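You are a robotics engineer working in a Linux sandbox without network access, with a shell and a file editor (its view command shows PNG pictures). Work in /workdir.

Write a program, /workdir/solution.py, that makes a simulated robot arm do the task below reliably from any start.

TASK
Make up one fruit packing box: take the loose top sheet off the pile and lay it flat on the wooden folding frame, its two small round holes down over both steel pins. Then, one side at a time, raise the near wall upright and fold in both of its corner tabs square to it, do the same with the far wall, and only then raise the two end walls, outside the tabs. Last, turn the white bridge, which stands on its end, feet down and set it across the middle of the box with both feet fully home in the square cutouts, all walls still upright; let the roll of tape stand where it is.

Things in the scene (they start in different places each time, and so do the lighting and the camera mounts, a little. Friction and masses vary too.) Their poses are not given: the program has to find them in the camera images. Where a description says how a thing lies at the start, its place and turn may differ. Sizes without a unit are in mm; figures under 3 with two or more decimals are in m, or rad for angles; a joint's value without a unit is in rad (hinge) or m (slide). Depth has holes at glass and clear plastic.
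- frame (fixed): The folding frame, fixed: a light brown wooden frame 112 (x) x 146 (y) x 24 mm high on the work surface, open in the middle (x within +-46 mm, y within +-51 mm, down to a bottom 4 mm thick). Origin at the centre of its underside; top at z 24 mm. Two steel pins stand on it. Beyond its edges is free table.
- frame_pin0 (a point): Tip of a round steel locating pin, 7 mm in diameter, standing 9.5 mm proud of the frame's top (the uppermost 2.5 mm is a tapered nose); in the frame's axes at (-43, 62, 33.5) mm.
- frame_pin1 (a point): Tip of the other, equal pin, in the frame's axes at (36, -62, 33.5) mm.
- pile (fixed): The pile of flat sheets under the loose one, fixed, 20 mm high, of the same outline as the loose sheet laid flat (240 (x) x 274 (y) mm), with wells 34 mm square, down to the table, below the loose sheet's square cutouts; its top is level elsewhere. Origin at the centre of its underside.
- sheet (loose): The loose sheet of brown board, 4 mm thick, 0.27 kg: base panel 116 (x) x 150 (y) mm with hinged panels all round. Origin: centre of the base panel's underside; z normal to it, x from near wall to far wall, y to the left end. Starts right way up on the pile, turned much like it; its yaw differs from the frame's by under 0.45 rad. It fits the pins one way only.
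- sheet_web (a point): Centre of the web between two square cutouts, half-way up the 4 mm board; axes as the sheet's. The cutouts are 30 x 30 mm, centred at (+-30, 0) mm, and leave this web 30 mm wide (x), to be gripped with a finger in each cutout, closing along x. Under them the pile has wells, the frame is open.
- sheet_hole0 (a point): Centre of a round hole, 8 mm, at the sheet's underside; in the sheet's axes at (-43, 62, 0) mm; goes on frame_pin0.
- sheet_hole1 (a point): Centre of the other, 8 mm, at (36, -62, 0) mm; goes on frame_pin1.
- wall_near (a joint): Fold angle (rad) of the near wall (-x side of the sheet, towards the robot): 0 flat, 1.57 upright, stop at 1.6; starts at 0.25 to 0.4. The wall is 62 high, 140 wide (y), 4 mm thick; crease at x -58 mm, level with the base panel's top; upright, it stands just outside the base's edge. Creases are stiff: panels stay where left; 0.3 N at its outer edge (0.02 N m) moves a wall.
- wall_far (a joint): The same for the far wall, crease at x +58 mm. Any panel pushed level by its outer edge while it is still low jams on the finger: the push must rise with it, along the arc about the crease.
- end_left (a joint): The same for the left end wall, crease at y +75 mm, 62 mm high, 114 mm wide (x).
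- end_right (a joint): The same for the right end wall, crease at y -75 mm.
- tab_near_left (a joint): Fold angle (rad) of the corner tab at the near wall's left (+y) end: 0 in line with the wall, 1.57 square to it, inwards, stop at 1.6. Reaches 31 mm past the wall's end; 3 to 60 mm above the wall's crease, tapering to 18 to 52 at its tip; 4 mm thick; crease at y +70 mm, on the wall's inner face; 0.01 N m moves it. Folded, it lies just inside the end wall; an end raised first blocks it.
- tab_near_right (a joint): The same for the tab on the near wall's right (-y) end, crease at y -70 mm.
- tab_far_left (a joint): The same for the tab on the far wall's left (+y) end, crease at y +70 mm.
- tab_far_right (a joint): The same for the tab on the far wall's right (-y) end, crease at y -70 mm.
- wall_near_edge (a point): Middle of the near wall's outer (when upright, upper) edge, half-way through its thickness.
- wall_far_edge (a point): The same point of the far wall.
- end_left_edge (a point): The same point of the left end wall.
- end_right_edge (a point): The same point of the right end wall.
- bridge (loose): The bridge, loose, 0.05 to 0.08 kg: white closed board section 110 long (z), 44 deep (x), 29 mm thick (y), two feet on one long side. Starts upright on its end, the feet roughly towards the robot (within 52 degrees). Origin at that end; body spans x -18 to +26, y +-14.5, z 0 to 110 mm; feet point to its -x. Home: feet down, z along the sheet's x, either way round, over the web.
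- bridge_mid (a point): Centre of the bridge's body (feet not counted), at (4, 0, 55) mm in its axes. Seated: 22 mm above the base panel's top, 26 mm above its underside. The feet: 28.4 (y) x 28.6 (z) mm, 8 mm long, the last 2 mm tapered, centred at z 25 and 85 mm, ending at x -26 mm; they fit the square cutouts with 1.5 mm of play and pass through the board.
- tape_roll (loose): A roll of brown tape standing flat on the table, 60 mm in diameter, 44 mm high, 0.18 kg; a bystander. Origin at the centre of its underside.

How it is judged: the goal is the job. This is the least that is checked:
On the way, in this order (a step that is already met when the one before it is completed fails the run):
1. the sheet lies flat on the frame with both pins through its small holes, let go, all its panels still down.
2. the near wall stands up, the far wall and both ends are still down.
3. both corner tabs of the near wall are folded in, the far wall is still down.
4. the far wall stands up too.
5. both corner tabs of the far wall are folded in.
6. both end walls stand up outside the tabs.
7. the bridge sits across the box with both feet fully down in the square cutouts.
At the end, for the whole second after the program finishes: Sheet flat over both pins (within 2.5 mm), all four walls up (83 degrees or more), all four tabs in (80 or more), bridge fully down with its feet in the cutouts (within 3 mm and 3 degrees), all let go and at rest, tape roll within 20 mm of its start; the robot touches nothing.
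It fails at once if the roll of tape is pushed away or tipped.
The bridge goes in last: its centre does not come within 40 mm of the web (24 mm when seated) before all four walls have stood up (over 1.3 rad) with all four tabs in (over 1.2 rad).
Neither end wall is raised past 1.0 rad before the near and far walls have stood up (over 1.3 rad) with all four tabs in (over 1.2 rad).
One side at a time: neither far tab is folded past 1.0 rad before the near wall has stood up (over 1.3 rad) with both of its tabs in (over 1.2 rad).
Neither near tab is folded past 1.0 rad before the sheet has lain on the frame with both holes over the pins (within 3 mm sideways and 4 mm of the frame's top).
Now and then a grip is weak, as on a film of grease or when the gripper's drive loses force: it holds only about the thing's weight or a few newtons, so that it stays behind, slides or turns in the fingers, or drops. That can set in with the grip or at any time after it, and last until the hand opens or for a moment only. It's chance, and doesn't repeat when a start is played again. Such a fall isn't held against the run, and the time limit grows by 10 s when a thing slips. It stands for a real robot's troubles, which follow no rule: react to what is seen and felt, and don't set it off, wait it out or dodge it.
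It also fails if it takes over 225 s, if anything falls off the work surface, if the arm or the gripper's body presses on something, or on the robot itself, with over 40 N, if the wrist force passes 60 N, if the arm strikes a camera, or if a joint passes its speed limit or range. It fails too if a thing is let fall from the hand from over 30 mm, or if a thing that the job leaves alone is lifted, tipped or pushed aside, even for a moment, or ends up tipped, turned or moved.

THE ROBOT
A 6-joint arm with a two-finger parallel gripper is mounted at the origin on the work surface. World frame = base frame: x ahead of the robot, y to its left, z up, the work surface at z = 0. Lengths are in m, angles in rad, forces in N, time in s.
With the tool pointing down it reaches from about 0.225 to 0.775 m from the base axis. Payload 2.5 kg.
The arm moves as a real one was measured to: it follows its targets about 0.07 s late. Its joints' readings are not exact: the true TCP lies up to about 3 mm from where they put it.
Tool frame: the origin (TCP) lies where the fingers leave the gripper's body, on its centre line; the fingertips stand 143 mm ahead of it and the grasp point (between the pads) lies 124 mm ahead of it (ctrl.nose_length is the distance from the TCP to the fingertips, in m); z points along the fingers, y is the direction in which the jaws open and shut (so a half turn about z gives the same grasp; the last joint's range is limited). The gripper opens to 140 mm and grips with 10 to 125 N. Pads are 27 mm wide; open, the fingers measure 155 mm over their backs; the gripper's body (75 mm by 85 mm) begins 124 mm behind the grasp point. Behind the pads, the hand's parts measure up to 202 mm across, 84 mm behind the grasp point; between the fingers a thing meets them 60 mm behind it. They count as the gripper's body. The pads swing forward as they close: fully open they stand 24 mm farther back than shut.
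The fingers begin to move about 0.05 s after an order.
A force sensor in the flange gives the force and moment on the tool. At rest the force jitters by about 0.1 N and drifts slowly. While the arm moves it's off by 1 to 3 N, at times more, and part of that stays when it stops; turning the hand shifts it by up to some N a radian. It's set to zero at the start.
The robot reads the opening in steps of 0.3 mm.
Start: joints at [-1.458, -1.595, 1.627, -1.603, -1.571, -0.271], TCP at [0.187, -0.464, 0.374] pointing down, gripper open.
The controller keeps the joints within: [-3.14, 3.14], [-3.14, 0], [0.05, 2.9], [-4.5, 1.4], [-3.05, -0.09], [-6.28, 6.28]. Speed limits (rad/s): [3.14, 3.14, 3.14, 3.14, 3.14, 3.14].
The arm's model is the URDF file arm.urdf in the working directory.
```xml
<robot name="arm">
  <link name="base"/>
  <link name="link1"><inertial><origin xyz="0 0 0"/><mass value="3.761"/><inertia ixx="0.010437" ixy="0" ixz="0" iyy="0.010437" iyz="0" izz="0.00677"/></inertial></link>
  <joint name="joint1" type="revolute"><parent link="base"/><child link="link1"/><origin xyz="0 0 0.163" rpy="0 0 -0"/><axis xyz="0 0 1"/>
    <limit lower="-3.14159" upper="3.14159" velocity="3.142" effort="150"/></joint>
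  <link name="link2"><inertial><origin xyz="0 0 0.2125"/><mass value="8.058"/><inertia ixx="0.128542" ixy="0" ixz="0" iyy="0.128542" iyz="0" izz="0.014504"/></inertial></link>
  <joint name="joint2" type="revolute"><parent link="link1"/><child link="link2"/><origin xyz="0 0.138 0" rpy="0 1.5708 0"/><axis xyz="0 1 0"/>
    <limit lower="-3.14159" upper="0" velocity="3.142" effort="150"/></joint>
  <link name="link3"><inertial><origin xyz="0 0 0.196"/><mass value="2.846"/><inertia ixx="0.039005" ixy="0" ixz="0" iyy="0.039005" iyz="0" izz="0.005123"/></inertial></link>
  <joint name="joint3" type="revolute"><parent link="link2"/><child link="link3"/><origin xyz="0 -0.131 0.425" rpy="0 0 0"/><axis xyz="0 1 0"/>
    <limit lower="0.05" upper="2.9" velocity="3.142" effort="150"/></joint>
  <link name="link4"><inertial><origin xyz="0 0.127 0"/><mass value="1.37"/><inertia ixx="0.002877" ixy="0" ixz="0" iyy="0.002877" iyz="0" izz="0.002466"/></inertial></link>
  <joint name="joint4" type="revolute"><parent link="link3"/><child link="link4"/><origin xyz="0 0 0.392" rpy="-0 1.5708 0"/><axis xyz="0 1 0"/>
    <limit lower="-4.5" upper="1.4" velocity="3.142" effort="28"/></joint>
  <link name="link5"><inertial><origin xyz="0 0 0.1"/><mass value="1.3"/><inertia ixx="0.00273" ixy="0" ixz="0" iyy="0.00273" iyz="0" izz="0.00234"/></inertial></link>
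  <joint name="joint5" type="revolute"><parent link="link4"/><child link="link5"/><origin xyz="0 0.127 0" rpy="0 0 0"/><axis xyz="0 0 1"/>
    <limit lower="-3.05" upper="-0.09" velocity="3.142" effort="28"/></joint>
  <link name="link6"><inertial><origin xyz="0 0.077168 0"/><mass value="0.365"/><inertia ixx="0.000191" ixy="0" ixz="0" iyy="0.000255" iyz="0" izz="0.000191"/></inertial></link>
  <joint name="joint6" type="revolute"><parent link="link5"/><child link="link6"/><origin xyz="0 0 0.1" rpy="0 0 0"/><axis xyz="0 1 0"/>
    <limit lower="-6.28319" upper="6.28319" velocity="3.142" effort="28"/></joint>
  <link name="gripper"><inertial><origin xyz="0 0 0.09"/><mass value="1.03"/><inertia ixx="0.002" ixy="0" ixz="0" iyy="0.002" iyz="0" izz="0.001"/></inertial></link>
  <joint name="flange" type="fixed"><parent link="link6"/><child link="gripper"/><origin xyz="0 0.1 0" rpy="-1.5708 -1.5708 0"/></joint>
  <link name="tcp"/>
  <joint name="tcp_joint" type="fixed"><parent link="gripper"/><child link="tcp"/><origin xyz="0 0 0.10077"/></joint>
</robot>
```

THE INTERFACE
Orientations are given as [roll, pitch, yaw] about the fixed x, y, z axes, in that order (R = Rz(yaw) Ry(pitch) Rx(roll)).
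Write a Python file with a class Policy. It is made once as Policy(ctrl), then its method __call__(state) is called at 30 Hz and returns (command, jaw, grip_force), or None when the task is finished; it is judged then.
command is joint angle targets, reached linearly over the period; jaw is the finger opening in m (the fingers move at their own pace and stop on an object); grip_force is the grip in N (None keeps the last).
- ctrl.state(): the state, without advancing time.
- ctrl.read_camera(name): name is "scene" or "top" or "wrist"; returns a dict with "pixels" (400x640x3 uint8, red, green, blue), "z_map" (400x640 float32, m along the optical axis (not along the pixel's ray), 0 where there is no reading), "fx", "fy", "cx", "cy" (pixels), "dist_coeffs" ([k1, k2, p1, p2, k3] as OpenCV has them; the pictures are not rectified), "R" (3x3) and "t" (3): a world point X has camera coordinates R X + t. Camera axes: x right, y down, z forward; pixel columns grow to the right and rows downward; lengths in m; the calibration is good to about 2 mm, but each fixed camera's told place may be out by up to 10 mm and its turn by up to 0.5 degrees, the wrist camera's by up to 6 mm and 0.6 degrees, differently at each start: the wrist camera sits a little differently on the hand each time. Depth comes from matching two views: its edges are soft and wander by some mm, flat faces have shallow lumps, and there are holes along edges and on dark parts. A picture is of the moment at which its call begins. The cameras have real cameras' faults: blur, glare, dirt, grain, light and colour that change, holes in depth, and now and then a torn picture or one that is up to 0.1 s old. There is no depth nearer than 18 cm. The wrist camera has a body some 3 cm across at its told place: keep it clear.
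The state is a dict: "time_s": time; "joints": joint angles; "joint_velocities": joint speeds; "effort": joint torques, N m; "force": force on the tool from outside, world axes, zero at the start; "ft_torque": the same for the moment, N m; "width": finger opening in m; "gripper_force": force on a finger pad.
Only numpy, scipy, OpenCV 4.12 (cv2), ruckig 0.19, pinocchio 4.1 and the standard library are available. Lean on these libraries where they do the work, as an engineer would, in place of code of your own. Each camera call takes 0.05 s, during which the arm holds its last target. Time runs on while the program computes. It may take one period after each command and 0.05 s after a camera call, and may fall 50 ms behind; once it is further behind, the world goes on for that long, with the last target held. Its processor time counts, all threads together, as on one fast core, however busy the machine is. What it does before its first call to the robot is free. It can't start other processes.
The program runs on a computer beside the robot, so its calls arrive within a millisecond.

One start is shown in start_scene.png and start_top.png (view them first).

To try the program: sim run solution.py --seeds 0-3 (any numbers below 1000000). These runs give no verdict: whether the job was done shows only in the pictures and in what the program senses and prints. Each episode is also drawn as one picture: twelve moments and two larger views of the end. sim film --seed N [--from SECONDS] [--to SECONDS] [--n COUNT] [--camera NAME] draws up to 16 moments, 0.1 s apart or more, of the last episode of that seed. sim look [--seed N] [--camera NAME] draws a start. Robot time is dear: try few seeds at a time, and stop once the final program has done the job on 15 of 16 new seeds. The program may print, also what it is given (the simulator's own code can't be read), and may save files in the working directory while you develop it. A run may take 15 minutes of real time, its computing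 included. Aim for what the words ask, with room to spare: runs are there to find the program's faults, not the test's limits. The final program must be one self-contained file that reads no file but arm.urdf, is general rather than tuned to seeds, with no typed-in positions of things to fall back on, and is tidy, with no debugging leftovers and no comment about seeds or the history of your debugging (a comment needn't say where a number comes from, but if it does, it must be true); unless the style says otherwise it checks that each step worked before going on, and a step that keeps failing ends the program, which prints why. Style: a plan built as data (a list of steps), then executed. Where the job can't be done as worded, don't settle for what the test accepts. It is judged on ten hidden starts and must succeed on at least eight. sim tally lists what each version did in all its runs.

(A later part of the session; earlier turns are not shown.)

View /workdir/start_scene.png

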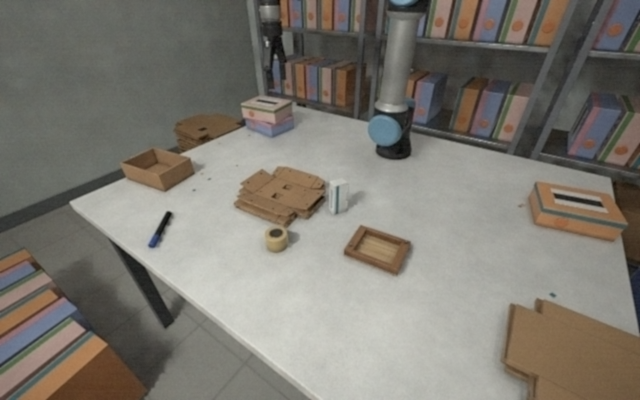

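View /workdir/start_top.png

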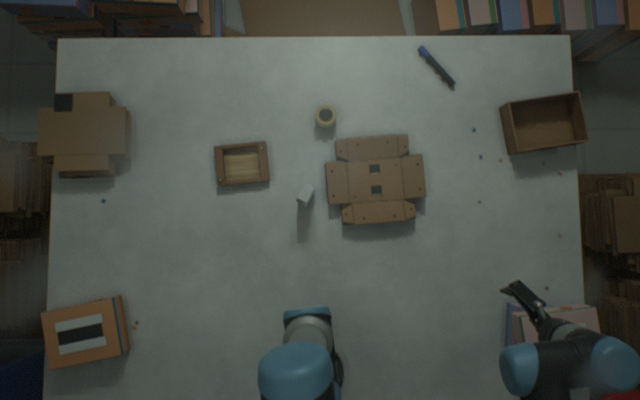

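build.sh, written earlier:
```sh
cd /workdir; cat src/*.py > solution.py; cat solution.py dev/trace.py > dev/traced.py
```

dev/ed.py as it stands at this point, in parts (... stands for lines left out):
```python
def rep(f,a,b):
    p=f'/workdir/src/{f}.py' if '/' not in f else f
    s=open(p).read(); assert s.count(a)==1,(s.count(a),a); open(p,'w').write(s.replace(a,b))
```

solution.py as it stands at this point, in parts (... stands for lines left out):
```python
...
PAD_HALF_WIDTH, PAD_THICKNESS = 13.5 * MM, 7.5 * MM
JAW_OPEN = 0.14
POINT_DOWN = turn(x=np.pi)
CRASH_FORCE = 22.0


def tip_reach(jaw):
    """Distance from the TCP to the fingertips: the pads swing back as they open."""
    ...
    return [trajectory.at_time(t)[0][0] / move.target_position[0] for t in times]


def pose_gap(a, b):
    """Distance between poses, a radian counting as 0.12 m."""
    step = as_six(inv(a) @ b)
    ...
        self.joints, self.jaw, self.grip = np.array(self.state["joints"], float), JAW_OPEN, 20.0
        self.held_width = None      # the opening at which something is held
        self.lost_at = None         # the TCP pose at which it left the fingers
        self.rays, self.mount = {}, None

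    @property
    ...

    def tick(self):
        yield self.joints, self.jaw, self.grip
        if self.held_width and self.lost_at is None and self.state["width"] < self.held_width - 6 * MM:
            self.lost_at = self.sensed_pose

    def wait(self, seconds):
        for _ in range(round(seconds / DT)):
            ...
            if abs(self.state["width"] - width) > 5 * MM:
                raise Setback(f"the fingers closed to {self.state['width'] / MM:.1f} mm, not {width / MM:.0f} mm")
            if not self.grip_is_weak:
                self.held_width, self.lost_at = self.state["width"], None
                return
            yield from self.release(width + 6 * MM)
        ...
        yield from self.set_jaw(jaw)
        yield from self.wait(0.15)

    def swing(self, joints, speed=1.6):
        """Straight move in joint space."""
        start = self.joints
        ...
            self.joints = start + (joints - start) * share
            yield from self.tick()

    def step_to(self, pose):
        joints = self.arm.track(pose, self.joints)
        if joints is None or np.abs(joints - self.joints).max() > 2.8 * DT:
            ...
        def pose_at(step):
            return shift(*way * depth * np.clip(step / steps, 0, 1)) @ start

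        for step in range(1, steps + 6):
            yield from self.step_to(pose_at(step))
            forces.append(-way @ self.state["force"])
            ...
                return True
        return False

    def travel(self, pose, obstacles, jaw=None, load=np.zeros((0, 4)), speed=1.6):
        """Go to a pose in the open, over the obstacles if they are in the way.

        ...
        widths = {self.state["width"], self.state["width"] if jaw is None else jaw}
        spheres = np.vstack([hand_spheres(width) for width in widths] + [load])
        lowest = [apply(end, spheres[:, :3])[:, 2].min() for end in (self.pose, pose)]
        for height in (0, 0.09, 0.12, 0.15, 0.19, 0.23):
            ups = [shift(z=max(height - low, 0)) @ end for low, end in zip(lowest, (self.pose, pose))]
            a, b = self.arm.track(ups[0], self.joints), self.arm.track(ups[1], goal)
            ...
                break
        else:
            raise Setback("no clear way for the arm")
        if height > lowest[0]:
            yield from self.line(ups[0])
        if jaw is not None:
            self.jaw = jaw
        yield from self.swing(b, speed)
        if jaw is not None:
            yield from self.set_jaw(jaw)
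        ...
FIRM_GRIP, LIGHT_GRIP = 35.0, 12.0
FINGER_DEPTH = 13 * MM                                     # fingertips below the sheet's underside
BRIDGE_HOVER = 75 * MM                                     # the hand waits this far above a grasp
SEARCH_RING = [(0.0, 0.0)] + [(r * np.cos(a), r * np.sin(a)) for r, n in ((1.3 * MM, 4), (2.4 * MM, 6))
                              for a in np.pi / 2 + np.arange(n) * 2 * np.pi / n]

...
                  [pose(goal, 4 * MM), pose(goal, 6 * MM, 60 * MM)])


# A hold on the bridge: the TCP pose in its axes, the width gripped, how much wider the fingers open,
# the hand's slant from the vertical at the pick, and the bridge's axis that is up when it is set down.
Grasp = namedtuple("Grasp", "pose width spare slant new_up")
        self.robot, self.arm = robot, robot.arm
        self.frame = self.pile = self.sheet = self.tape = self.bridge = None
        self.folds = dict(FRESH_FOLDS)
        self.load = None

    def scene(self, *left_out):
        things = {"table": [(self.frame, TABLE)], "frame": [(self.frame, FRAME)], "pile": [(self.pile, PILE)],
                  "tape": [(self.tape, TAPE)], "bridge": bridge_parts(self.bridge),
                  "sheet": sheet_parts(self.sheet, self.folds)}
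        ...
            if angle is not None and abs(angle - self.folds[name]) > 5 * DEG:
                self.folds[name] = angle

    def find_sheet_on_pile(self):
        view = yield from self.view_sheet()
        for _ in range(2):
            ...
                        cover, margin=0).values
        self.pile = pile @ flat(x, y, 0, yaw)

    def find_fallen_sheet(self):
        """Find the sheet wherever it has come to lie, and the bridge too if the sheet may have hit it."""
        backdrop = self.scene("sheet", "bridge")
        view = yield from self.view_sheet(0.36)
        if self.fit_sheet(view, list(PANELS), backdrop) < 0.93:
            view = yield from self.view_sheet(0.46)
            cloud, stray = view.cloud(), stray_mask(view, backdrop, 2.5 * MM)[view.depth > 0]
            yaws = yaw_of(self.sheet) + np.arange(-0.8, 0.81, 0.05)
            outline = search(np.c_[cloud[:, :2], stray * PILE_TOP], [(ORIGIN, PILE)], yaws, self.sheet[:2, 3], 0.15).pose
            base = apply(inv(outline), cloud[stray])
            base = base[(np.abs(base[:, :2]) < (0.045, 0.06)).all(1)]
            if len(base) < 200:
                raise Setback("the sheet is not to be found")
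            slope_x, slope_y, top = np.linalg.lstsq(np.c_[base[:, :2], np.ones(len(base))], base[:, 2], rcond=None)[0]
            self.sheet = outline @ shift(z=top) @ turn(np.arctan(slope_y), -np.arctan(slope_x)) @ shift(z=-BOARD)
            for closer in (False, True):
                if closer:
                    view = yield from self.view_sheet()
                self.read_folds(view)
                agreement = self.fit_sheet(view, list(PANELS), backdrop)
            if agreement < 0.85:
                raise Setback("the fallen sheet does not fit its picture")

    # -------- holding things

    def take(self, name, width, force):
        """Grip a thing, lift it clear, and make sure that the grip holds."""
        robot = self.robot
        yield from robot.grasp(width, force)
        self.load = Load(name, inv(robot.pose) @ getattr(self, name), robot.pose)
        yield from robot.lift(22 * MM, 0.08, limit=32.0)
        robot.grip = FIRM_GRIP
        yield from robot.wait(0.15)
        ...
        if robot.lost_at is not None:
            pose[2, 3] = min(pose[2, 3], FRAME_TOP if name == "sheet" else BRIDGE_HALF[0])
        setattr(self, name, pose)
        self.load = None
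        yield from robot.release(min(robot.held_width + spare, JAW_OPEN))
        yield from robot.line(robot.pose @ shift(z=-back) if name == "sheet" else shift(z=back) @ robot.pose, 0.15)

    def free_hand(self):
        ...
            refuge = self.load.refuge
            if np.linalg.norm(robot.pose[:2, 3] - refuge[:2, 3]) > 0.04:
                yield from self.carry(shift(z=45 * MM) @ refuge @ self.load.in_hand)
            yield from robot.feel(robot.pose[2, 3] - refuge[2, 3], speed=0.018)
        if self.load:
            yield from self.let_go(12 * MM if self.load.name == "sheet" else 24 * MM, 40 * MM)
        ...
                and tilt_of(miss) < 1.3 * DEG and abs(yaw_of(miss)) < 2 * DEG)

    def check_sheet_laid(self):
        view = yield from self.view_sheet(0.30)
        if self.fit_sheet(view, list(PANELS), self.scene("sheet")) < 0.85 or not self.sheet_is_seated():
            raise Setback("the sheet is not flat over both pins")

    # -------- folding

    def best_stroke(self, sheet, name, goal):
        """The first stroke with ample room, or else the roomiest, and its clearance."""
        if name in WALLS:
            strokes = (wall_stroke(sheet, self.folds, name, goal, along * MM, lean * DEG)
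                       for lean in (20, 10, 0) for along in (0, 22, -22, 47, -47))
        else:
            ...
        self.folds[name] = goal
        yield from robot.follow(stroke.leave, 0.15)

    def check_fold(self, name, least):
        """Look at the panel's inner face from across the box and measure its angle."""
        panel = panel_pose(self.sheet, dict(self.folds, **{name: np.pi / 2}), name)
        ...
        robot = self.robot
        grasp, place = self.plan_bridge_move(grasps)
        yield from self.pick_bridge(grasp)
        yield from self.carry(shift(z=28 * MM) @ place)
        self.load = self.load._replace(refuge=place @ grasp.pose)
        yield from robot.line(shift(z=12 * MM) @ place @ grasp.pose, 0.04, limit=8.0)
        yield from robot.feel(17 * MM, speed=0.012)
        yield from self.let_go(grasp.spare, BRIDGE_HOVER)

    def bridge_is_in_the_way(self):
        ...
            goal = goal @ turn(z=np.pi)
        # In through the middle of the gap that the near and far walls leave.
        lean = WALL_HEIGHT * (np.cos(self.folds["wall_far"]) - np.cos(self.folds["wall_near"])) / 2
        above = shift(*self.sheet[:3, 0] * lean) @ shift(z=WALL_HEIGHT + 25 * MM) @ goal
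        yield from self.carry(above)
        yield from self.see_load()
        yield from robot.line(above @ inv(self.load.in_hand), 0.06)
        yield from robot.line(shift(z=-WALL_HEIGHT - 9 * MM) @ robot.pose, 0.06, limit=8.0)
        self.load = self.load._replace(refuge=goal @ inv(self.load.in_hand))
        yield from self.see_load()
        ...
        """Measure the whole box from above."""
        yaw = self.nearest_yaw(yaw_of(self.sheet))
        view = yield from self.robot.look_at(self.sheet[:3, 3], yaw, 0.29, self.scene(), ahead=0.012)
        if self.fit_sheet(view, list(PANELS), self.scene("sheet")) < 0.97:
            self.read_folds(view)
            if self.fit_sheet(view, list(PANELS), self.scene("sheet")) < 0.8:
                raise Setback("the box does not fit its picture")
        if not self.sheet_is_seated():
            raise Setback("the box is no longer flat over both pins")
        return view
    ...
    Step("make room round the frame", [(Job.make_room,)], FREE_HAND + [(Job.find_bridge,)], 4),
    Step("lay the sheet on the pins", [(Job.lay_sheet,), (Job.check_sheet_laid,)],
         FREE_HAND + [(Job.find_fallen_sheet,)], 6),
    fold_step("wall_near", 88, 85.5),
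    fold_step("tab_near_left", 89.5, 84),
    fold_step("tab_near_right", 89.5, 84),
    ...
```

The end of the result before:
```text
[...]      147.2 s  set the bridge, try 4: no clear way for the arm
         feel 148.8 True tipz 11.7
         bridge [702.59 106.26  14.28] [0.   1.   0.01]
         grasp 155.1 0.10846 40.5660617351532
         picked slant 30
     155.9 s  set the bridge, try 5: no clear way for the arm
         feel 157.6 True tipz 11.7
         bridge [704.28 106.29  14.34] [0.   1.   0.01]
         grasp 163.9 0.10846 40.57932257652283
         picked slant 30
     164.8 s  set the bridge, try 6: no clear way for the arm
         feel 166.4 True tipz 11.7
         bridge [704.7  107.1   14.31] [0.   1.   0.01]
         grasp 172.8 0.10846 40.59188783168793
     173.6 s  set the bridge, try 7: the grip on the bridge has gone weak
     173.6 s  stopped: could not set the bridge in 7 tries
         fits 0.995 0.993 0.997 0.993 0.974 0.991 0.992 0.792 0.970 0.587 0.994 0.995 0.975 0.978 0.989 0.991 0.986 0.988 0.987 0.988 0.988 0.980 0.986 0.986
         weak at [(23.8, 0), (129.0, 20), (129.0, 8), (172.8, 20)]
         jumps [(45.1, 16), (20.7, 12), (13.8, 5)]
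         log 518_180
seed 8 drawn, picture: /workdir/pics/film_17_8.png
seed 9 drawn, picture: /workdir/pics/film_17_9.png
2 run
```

```bash
cd /workdir; python3 - <<'E'
import sys,re; sys.path.insert(0,'dev')
from ed import rep
def between(f,a,b,new):
    p=f'src/{f}.py'; s=open(p).read(); i=s.index(a); j=s.index(b,i) if b else len(s); open(p,'w').write(s[:i]+new+s[j:])
between('40_robot','    def swing(','    def step_to(','''    def swing(self, joints, arch, speed):
        """Move in joint space."""
        start = self.joints
        length = ((np.abs(joints - start) + 4 * arch * np.abs(SHOULDER_UP)) * (1.3, 1.3, 1.3, 1, 1, 0.7)).max()
        for share in timed_shares(length, speed, 2.2 * speed):
            self.joints = arched(start, joints, arch, share)
            yield from self.tick()

''')
rep('40_robot','CRASH_FORCE = 22.0\n','CRASH_FORCE = 22.0\nSHOULDER_UP = np.array([0, -1, 0, 1, 0, 0])     # raises the hand without tilting it\n')
rep('40_robot','def pose_gap(','''def arched(start, goal, arch, share):
    """Joints part of the way from start to goal, with the shoulder raised by arch half-way."""
    return start + (goal - start) * share + 4 * share * (1 - share) * arch * SHOULDER_UP


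def pose_gap(''')
between('40_robot','        for height in (0, 0.09','        if height > lowest[0]','''        for arch, height in itertools.product((0, 0.12, 0.25), (0, 0.05, 0.09, 0.12, 0.15, 0.19)):
            ups = [shift(z=max(height - low, 0)) @ end for low, end in zip(lowest, (self.pose, pose))]
            a, b = self.arm.track(ups[0], self.joints), self.arm.track(ups[1], goal)
            if a is not None and b is not None and all(
                    self.arm.clearance(arched(a, b, arch, share), spheres, obstacles) > 12 * MM
                    for share in np.linspace(0, 1, 20)):
                break
        else:
            raise Setback("there is no clear way for the arm")
''')
rep('40_robot','self.swing(b, speed)','self.swing(b, arch, speed)')
between('40_robot','        for step in range(1, steps + 6):','    def travel(','''        step = 0
        while step < steps + 5:
            threshold = min(np.median(forces[-22:-2]), np.median(forces[:9]) + 3) + limit
            if min(forces[-2:]) > threshold:
                yield from self.step_to(pose_at(step - 3))
                yield from self.wait(0.15)
                return True
            if forces[-1] <= threshold:
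                step += 1
            yield from self.step_to(pose_at(step))
            forces.append(-way @ self.state["force"])
        return False

''')
rep('40_robot','''        if self.held_width and self.lost_at is None and self.state["width"] < self.held_width - 6 * MM:
            self.lost_at = self.sensed_pose
''','''        if self.held_width and self.lost_at is None:
            self.faltered = self.faltered or self.grip_is_weak
            if self.state["width"] < self.held_width - 6 * MM:
                self.lost_at = self.sensed_pose
''')
rep('40_robot','''        self.rays, self.mount''','''        self.faltered = False       # whether the grip on it has been weak at any time
        self.rays, self.mount''')
rep('40_robot','self.held_width, self.lost_at = self.state["width"], None','self.held_width, self.lost_at, self.faltered = self.state["width"], None, False')
rep('50_job','''        yield from self.carry(shift(z=28 * MM) @ place)
        self.load = self.load._replace(refuge=place @ grasp.pose)
        yield from robot.line(shift(z=12 * MM) @ place @ grasp.pose, 0.04, limit=8.0)
        yield from robot.feel(17 * MM, speed=0.012)
''','''        yield from self.carry(shift(z=55 * MM) @ place)
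        hand = place @ grasp.pose
        self.load = self.load._replace(refuge=hand)
        for height in (28 * MM, 9 * MM):
            # If the grip has faltered the bridge may hang lower, so the rest of the way is felt.
            if not robot.faltered:
                yield from robot.line(shift(z=height) @ hand, 0.08, limit=8.0)
        yield from robot.feel(robot.pose[2, 3] - hand[2, 3] + 5 * MM)
''')
rep('50_job','refuge[2, 3], speed=0.018)','refuge[2, 3], speed=0.012)')
rep('50_job','shift(z=WALL_HEIGHT + 25 * MM) @ goal','shift(z=WALL_HEIGHT + 35 * MM) @ goal')
rep('50_job','shift(z=-WALL_HEIGHT - 9 * MM) @ robot.pose, 0.06,','shift(z=-WALL_HEIGHT - 17 * MM) @ robot.pose, 0.07,')
rep('50_job','# A hold on the bridge:','''def press_stroke(sheet, folds, name, goal):
    """TCP poses that press a wall back down with the tip of the shut fingers on its inner face."""
    crease, start = crease_pose(sheet, folds, name), folds[name]

    def pose(angle, gap, height=0.0):
        contact = apply(turn(y=-angle), [50 * MM, 0, gap])
        return hand_at(crease @ shift(*contact) @ shift(-PAD_HALF_WIDTH, 0, height) @ turn(y=np.pi))

    push = [pose(angle, 0) for angle in np.linspace(start, goal, 10)]
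    return Stroke([pose(start, 8 * MM, 45 * MM), pose(start, 8 * MM)], push, [pose(goal, 0, 50 * MM)])


# A hold on the bridge:''')
rep('50_job','''        if name in WALLS:
            strokes = (wall''','''        if name in WALLS and goal < 1.0:
            strokes = [press_stroke(sheet, self.folds, name, goal)]
        elif name in WALLS:
            strokes = (wall''')
rep('50_job','''    def check_fold(''','''    def flatten_walls(self):
        """Press down again any wall that a fall has left raised."""
        raised = [name for name in WALLS if self.folds[name] > RAISED]
        for name in raised:
            yield from self.fold(name, FRESH_FOLDS[name])
        if raised:
            yield from self.check_sheet_laid()
        if max(self.folds[name] for name in WALLS) > RAISED:
            raise Setback("a wall is still raised")

    def check_fold(''')
rep('50_job','SEARCH_RING = ','RAISED = 0.48                                              # a wall above this angle is no longer down\nSEARCH_RING = ')
rep('50_job','''        view = yield from self.view_sheet(0.30)
        if self.fit_sheet(view, list(PANELS), self.scene("sheet")) < 0.85 or not self.sheet_is_seated():
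            raise''','''        view = yield from self.view_sheet(0.30)
        if not self.refit_sheet(view, self.scene("sheet")) or not self.sheet_is_seated():
            raise''')
rep('50_job','''        if self.fit_sheet(view, list(PANELS), self.scene("sheet")) < 0.97:
            self.read_folds(view)
            if self.fit_sheet(view, list(PANELS), self.scene("sheet")) < 0.8:
                raise Setback("the box does not fit its picture")
''','''        if not self.refit_sheet(view, self.scene("sheet")):
            raise Setback("the box does not fit its picture")
''')
rep('50_job','''    def find_sheet_on_pile(''','''    def refit_sheet(self, view, backdrop):
        """Fit the sheet and all its folds, which may have changed; returns whether it fits."""
        if self.fit_sheet(view, list(PANELS), backdrop) > 0.97:
            return True
        self.read_folds(view)
        return self.fit_sheet(view, list(PANELS), backdrop) > 0.85

    def find_sheet_on_pile(''')
between('50_job','    def find_fallen_sheet(','    # -------- holding','''    def find_fallen_sheet(self):
        """Find the sheet wherever it has come to lie."""
        backdrop = self.scene("sheet", "bridge")
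        view = yield from self.view_sheet(0.36)
        if self.fit_sheet(view, list(PANELS), backdrop) > 0.95:
            return
        self.things_disturbed = True
        view = yield from self.view_sheet(0.46)
        cloud, stray = view.cloud(), stray_mask(view, backdrop, 2.5 * MM)[view.depth > 0]
        yaws = yaw_of(self.sheet) + np.arange(-0.8, 0.81, 0.05)
        outline = search(np.c_[cloud[:, :2], stray * PILE_TOP], [(ORIGIN, PILE)], yaws, self.sheet[:2, 3], 0.15).pose
        base = apply(inv(outline), cloud[stray])
        base = base[(np.abs(base[:, :2]) < (0.045, 0.06)).all(1)]
        if len(base) < 200:
            raise Setback("the sheet is not to be found")
        slope_x, slope_y, top = np.linalg.lstsq(np.c_[base[:, :2], np.ones(len(base))], base[:, 2], rcond=None)[0]
        self.sheet = outline @ shift(z=top) @ turn(np.arctan(slope_y), -np.arctan(slope_x)) @ shift(z=-BOARD)
        self.read_folds(view)
        self.refit_sheet(view, backdrop)
        if not self.refit_sheet((yield from self.view_sheet()), backdrop):
            raise Setback("the fallen sheet does not fit its picture")

    def find_disturbed_things(self):
        """A falling sheet may have knocked the bridge over or shifted the tape."""
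        if self.things_disturbed:
            yield from self.find_tape()
            yield from self.find_bridge()
            yield from self.make_room()
            self.things_disturbed = False

''')
rep('50_job','''        self.load = None

    def scene''','''        self.load = None
        self.things_disturbed = False

    def scene''')
rep('60_plan','''    fold_step("wall_near"''','''    Step("put right what a fall has upset", [(Job.find_disturbed_things,), (Job.flatten_walls,)], FREE_HAND, 3),
    fold_step("wall_near"''')
E
sh build.sh
cat > dev/mock.py <<'E'
import sys,time,io,contextlib
exec(open('solution.py').read())
class Ctrl:
    def __init__(s): s.st=dict(time_s=0.,joints=np.array([-1.458,-1.595,1.627,-1.603,-1.571,-.271]),force=np.zeros(3),width=.14,gripper_force=0.)
    def state(s): return s.st
def nothing(self,*a,**k):
    yield from self.robot.wait(.3)
def look(self,count=3):
    yield from self.wait(.6)
Robot.look=look
def grasp(self,w,f):
    self.grip=f; self.jaw=w; yield from self.set_jaw(w); self.held_width=w; self.lost_at=None
Robot.grasp=grasp
Job.fit_sheet=lambda *a,**k:1.0
Job.spot_bridge=lambda s,v:s.bridge
Job.see_load=nothing
measure_fold=lambda c,s,f,n:f[n]
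fit_pose=lambda v,p,*a,**k:(p,1.)
class V: cloud=lambda s:None
def look(self,count=3):
    yield from self.wait(.6); return V()
Robot.look=look
_feel=Robot.feel
def feel(self,d,*a,**k):
    held=self.held_width
    r=yield from _feel(self,d-((1.5*MM if d<.0141 and abs(d-.014)>1e-4 or held==WEB else 5*MM) if held else 0),*a,**k); return r
Robot.feel=feel
def run(seed,fallen):
    g=np.random.default_rng(seed); U=g.uniform; c=Ctrl(); P=Policy(c); j=P.job; sd=g.choice([-1,1])
    P.robot.mount=shift(.067,.018,-.082)
    j.frame=flat(U(.48,.59),sd*U(.16,.3),0,U(-.25,.25)); j.pile=flat(U(.48,.59),-sd*U(.18,.28),0,U(-.3,.3))
    if abs(j.frame[1,3]-j.pile[1,3])<.34: return run(seed+100000,fallen)
    j.sheet=j.pile@flat(U(-.008,.008),U(-.008,.008),.02,U(-.06,.06))
    for k in WALLS: j.folds[k]=U(.25,.4)
    while True:
        a,b=g.permutation([U(.39,.51),U(.6,.72)])
        j.tape=flat(a,U(-.07,.07),0,0); j.bridge=flat(b,U(-.07,.07),0,U(-.9,.9))@BRIDGE_RESTS['end']
        if fallen: j.bridge=flat(U(.35,.72),U(-.15,.15),0,U(-3,3))@BRIDGE_RESTS[g.choice(['side','back','feet','end'])]
        pts=np.vstack([corners_of(bridge_parts(j.bridge)),corners_of([(j.tape,TAPE)])])*(1,1,0)+(0,0,.01)
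        if distance_to([(j.pile,PILE)],pts).min()>.003 and min(np.linalg.norm((p-j.frame)[:2,3]) for p in (j.tape,j.bridge))>.15 and np.linalg.norm((j.tape-j.bridge)[:2,3])>.11: break
    P.commands=P.execute(PLAN[4:]); out=io.StringIO(); n=0; vmax=0; picks=[]
    pb=j.pick_bridge; j.pick_bridge=lambda gr:(picks.append(round(gr.slant/DEG)),pb(gr))[1]
    b0=j.bridge; worst=0; tape=1
    with contextlib.redirect_stdout(out):
        while True:
            t=time.process_time(); r=P(c.st); worst+=max(time.process_time()-t-.033,0)
            if r is None: break
            vmax=max(vmax,np.abs(r[0]-c.st['joints']).max()*30); w=c.st['width']; n+=1
            c.st=dict(time_s=c.st['time_s']+DT,joints=r[0].copy(),force=np.zeros(3),width=w+np.clip(r[1]-w,-.008,.008),gripper_force=r[2])
            if n%6==0: tape=min(tape,P.robot.arm.clearance(r[0],hand_spheres(w),[(j.tape,TAPE)]))
    bad=[l for l in out.getvalue().split('\n') if 'try 1' in l or 'stopped' in l]
    print(seed,'t %.0f cpu %.1f v %.2f tape %.0f'%(c.st['time_s'],worst,vmax,tape*1e3),picks,(b0[:2,3].round(2),up_axis(b0),j.frame[:2,3].round(2),bad) if bad else '',flush=True)
if __name__=='__main__':
    for s in range(int(sys.argv[1]),int(sys.argv[2])): run(s,int(sys.argv[3]))
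E
export OMP_NUM_THREADS=1; for a in "0 30 0" "30 60 0" "60 90 1" "90 120 1"; do python3 dev/mock.py $a > "data/mock_${a// /_}.txt" 2>&1 & done; wait; cat data/mock_*
```

```text
0 t 118 cpu 0.2 v 2.28 tape 10 [0, 45, 0] 
1 t 84 cpu 2.1 v 2.28 tape 36 [38, 38, 38, 38, 38, 38, 38] (array([ 0.65, -0.01]), array([-1.,  0.,  0.]), array([ 0.58, -0.18]), ['  80.0 s  set the bridge, try 1: there is no clear way for the arm', '  83.8 s  stopped: could not set the bridge in 7 tries'])
2 t 103 cpu 0.2 v 2.27 tape 52 [45, 0] 
3 t 88 cpu 2.6 v 2.28 tape 47 [23, 23, 23, 23, 23, 23, 23] (array([0.71, 0.02]), array([-1.,  0.,  0.]), array([0.51, 0.27]), ['  84.1 s  set the bridge, try 1: there is no clear way for the arm', '  87.9 s  stopped: could not set the bridge in 7 tries'])
4 t 104 cpu 0.2 v 2.28 tape 21 [38, 0] 
5 t 110 cpu 0.2 v 2.28 tape 44 [45, 0] 
6 t 106 cpu 0.3 v 2.28 tape 11 [30, 0] 
7 t 88 cpu 2.1 v 2.28 tape 36 [30, 30, 30, 30, 30, 30, 30] (array([0.67, 0.04]), array([-1.,  0.,  0.]), array([0.58, 0.27]), ['  84.5 s  set the bridge, try 1: there is no clear way for the arm', '  88.3 s  stopped: could not set the bridge in 7 tries'])
8 t 108 cpu 0.2 v 2.28 tape 28 [45, 0] 
9 t 107 cpu 0.2 v 2.28 tape 52 [45, 0] 
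10 t 103 cpu 0.3 v 2.28 tape 35 [45, 0] 
11 t 104 cpu 0.1 v 2.28 tape 23 [45, 0] 
12 t 110 cpu 0.2 v 2.28 tape 25 [45, 0] 
13 t 112 cpu 0.2 v 2.29 tape 28 [38, 0] 
14 t 104 cpu 0.2 v 2.29 tape 55 [45, 0] 
15 t 87 cpu 2.0 v 2.28 tape 51 [23, 23, 23, 23, 23, 23, 23] (array([ 0.71, -0.04]), array([-1.,  0.,  0.]), array([0.57, 0.21]), ['  83.7 s  set the bridge, try 1: there is no clear way for the arm', '  87.5 s  stopped: could not set the bridge in 7 tries'])
16 t 111 cpu 0.2 v 2.28 tape 27 [23, 0] 
17 t 110 cpu 0.2 v 2.29 tape 20 [45, 0] 
18 t 108 cpu 0.2 v 2.28 tape 11 [45, 0] 
19 t 88 cpu 1.9 v 2.29 tape 22 [30, 30, 30, 30, 30, 30, 30] (array([ 0.67, -0.01]), array([-1.,  0.,  0.]), array([0.58, 0.2 ]), ['  84.0 s  set the bridge, try 1: there is no clear way for the arm', '  87.8 s  stopped: could not set the bridge in 7 tries'])
20 t 130 cpu 0.7 v 2.27 tape 20 [23, 23, 23, 23, 23] (array([ 0.7 , -0.07]), array([-1.,  0.,  0.]), array([0.53, 0.18]), ['  88.1 s  set the bridge, try 1: there is no clear way for the arm', ' 130.0 s  stopped: could not set the bridge in 7 tries'])
21 t 105 cpu 0.2 v 2.28 tape 44 [45, 0] 
22 t 110 cpu 0.2 v 2.28 tape 34 [45, 0] 
23 t 111 cpu 0.3 v 2.28 tape 15 [30, 0] 
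24 t 106 cpu 0.2 v 2.29 tape 37 [45, 0] 
25 t 4 cpu 0.0 v 1.21 tape 80 [] (array([0.41, 0.04]), array([-1.,  0.,  0.]), array([0.48, 0.19]), ['   0.0 s  make room round the frame, try 1: there is no way to take the bridge', '   3.6 s  stopped: could not make room round the frame in 4 tries'])
26 t 119 cpu 0.2 v 2.28 tape 23 [0, 45, 0] 
27 t 107 cpu 0.2 v 2.28 tape 39 [38, 0] 
28 t 104 cpu 0.1 v 2.28 tape 37 [45, 0] 
29 t 109 cpu 0.2 v 2.28 tape 18 [45, 0] 
30 t 105 cpu 0.2 v 2.28 tape 20 [23, 0] 
31 t 88 cpu 2.1 v 2.29 tape 22 [23, 23, 23, 23, 23, 23, 23] (array([0.71, 0.01]), array([-1.,  0.,  0.]), array([0.49, 0.25]), ['  83.9 s  set the bridge, try 1: there is no clear way for the arm', '  87.7 s  stopped: could not set the bridge in 7 tries'])
32 t 110 cpu 0.2 v 2.28 tape 18 [38, 0] 
33 t 109 cpu 0.2 v 2.28 tape 34 [45, 0] 
34 t 111 cpu 0.2 v 2.28 tape 22 [0, 45, 0] 
35 t 107 cpu 0.2 v 2.28 tape 42 [38, 0] 
36 t 108 cpu 0.3 v 2.28 tape 40 [38, 0] 
37 t 105 cpu 0.5 v 2.27 tape 10 [45, 0] 
38 t 108 cpu 0.3 v 2.28 tape 22 [30, 0] 
39 t 121 cpu 0.2 v 2.28 tape 35 [0, 45, 0] 
40 t 102 cpu 0.2 v 2.28 tape 16 [45, 0] 
41 t 105 cpu 0.2 v 2.28 tape 23 [45, 0] 
42 t 106 cpu 0.2 v 2.28 tape 48 [45, 0] 
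43 t 112 cpu 0.2 v 2.27 tape 13 [45, 0] 
44 t 97 cpu 1.9 v 2.28 tape 20 [0, 45, 45, 45, 45, 45, 45, 45] (array([0.6 , 0.06]), array([-1.,  0.,  0.]), array([0.51, 0.22]), ['  93.0 s  set the bridge, try 1: there is no clear way for the arm', '  96.8 s  stopped: could not set the bridge in 7 tries'])
45 t 109 cpu 0.2 v 2.29 tape 18 [30, 0] 
46 t 110 cpu 0.2 v 2.28 tape 22 [23, 0] 
47 t 105 cpu 0.2 v 2.28 tape 44 [38, 0] 
48 t 105 cpu 0.2 v 2.28 tape 33 [45, 0] 
49 t 106 cpu 0.2 v 2.28 tape 12 [30, 0] 
50 t 109 cpu 0.2 v 2.28 tape 22 [30, 0] 
51 t 103 cpu 0.2 v 2.27 tape 32 [45, 0] 
52 t 106 cpu 0.2 v 2.28 tape 22 [30, 0] 
53 t 110 cpu 0.3 v 2.28 tape 22 [30, 0] 
54 t 108 cpu 0.2 v 2.28 tape 15 [38, 0] 
55 t 111 cpu 0.2 v 2.28 tape 36 [30, 0] 
56 t 115 cpu 0.2 v 2.29 tape 45 [0, 45, 0] 
57 t 106 cpu 0.2 v 2.28 tape 32 [23, 0] 
58 t 120 cpu 0.2 v 2.28 tape 27 [0, 45, 0] 
59 t 111 cpu 0.2 v 2.29 tape 37 [45, 0] 
60 t 128 cpu 0.3 v 2.28 tape 11 [0, 45, 45, 0] 
61 t 104 cpu 0.1 v 2.28 tape 21 [45, 0] 
62 t 83 cpu 2.6 v 2.28 tape 42 [45, 45, 45, 45, 45, 45, 45] (array([0.42, 0.06]), array([-1.,  0.,  0.]), array([ 0.56, -0.27]), ['  78.9 s  set the bridge, try 1: there is no clear way for the arm', '  82.7 s  stopped: could not set the bridge in 7 tries'])
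63 t 105 cpu 0.1 v 2.28 tape 39 [30, 0] 
64 t 121 cpu 0.2 v 2.28 tape 43 [0, 45, 0] 
65 t 119 cpu 0.2 v 2.27 tape 38 [45, 45, 0] 
66 t 122 cpu 0.3 v 2.27 tape 10 [45, 45, 0] 
67 t 95 cpu 0.1 v 2.28 tape 42 [0] 
68 t 107 cpu 0.2 v 2.28 tape 44 [45, 0] 
69 t 105 cpu 0.1 v 2.29 tape 24 [30, 0] 
70 t 107 cpu 0.2 v 2.28 tape 13 [45, 0] 
71 t 110 cpu 0.2 v 2.27 tape 45 [45, 0] 
72 t 109 cpu 0.2 v 2.28 tape 12 [30, 0] 
73 t 93 cpu 0.1 v 2.29 tape 40 [0] 
74 t 118 cpu 0.2 v 2.28 tape 27 [45, 45, 0] 
75 t 120 cpu 0.1 v 2.28 tape 45 [0, 45, 0] 
76 t 110 cpu 0.1 v 2.28 tape 18 [45, 0] 
77 t 128 cpu 0.2 v 2.28 tape 18 [0, 45, 45, 0] 
78 t 109 cpu 0.2 v 2.28 tape 17 [45, 0] 
79 t 91 cpu 0.1 v 2.28 tape 42 [0] 
80 t 96 cpu 0.1 v 2.29 tape 18 [0] 
81 t 104 cpu 0.1 v 2.28 tape 49 [45, 0] 
82 t 104 cpu 0.1 v 2.28 tape 30 [0, 0] 
83 t 97 cpu 0.1 v 2.28 tape 21 [0] 
84 t 121 cpu 0.1 v 2.28 tape 24 [0, 45, 0] 
85 t 119 cpu 0.2 v 2.28 tape 18 [0, 45, 0] 
86 t 107 cpu 0.1 v 2.29 tape 42 [0, 0] 
87 t 96 cpu 0.1 v 2.28 tape 17 [0] 
88 t 120 cpu 0.1 v 2.27 tape 42 [0, 45, 0] 
89 t 124 cpu 0.1 v 2.28 tape 17 [0, 45, 45, 0] 
90 t 123 cpu 0.2 v 2.27 tape 17 [45, 45, 0] 
91 t 96 cpu 0.1 v 2.29 tape 25 [0] 
92 t 107 cpu 0.2 v 2.28 tape 14 [45, 0] 
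93 t 110 cpu 0.2 v 2.27 tape 36 [45, 0] 
94 t 113 cpu 0.2 v 2.28 tape 25 [0, 45, 0] 
95 t 101 cpu 0.1 v 2.28 tape 45 [0, 0] 
96 t 97 cpu 0.2 v 2.27 tape 41 [0] 
97 t 114 cpu 0.1 v 2.27 tape 30 [0, 45, 0] 
98 t 83 cpu 2.8 v 2.28 tape 43 [23, 23, 23, 23, 23, 23, 23] (array([ 0.36, -0.07]), array([0., 1., 0.]), array([ 0.57, -0.17]), ['  79.1 s  set the bridge, try 1: there is no clear way for the arm', '  82.9 s  stopped: could not set the bridge in 7 tries'])
99 t 106 cpu 0.1 v 2.29 tape 21 [45, 0] 
100 t 120 cpu 0.2 v 2.28 tape 28 [0, 45, 0] 
101 t 119 cpu 0.2 v 2.28 tape 42 [45, 45, 0] 
102 t 107 cpu 0.2 v 2.28 tape 42 [45, 0] 
103 t 122 cpu 0.2 v 2.28 tape 29 [45, 45, 0] 
104 t 124 cpu 0.3 v 2.28 tape 10 [45, 45, 0] 
105 t 90 cpu 0.1 v 2.28 tape 46 [0] 
106 t 121 cpu 0.1 v 2.28 tape 13 [0, 45, 0] 
107 t 92 cpu 0.1 v 2.28 tape 15 [0] 
108 t 4 cpu 0.0 v 1.22 tape 80 [] (array([0.59, 0.01]), array([0., 1., 0.]), array([ 0.55, -0.18]), ['   0.0 s  make room round the frame, try 1: there is no way to take the bridge', '   3.5 s  stopped: could not make room round the frame in 4 tries'])
109 t 112 cpu 0.1 v 2.28 tape 14 [45, 0] 
110 t 119 cpu 0.1 v 2.27 tape 24 [0, 45, 0] 
111 t 104 cpu 0.1 v 2.28 tape 19 [45, 0] 
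112 t 104 cpu 0.2 v 2.28 tape 11 [45, 0] 
113 t 92 cpu 0.1 v 2.27 tape 48 [0] 
114 t 104 cpu 0.1 v 2.28 tape 41 [45, 0] 
115 t 119 cpu 0.1 v 2.27 tape 24 [0, 45, 0] 
116 t 93 cpu 0.1 v 2.27 tape 42 [0] 
117 t 117 cpu 0.1 v 2.28 tape 17 [45, 45, 0] 
118 t 116 cpu 0.1 v 2.28 tape 17 [45, 45, 0] 
119 t 116 cpu 0.2 v 2.28 tape 27 [45, 45, 0]
```

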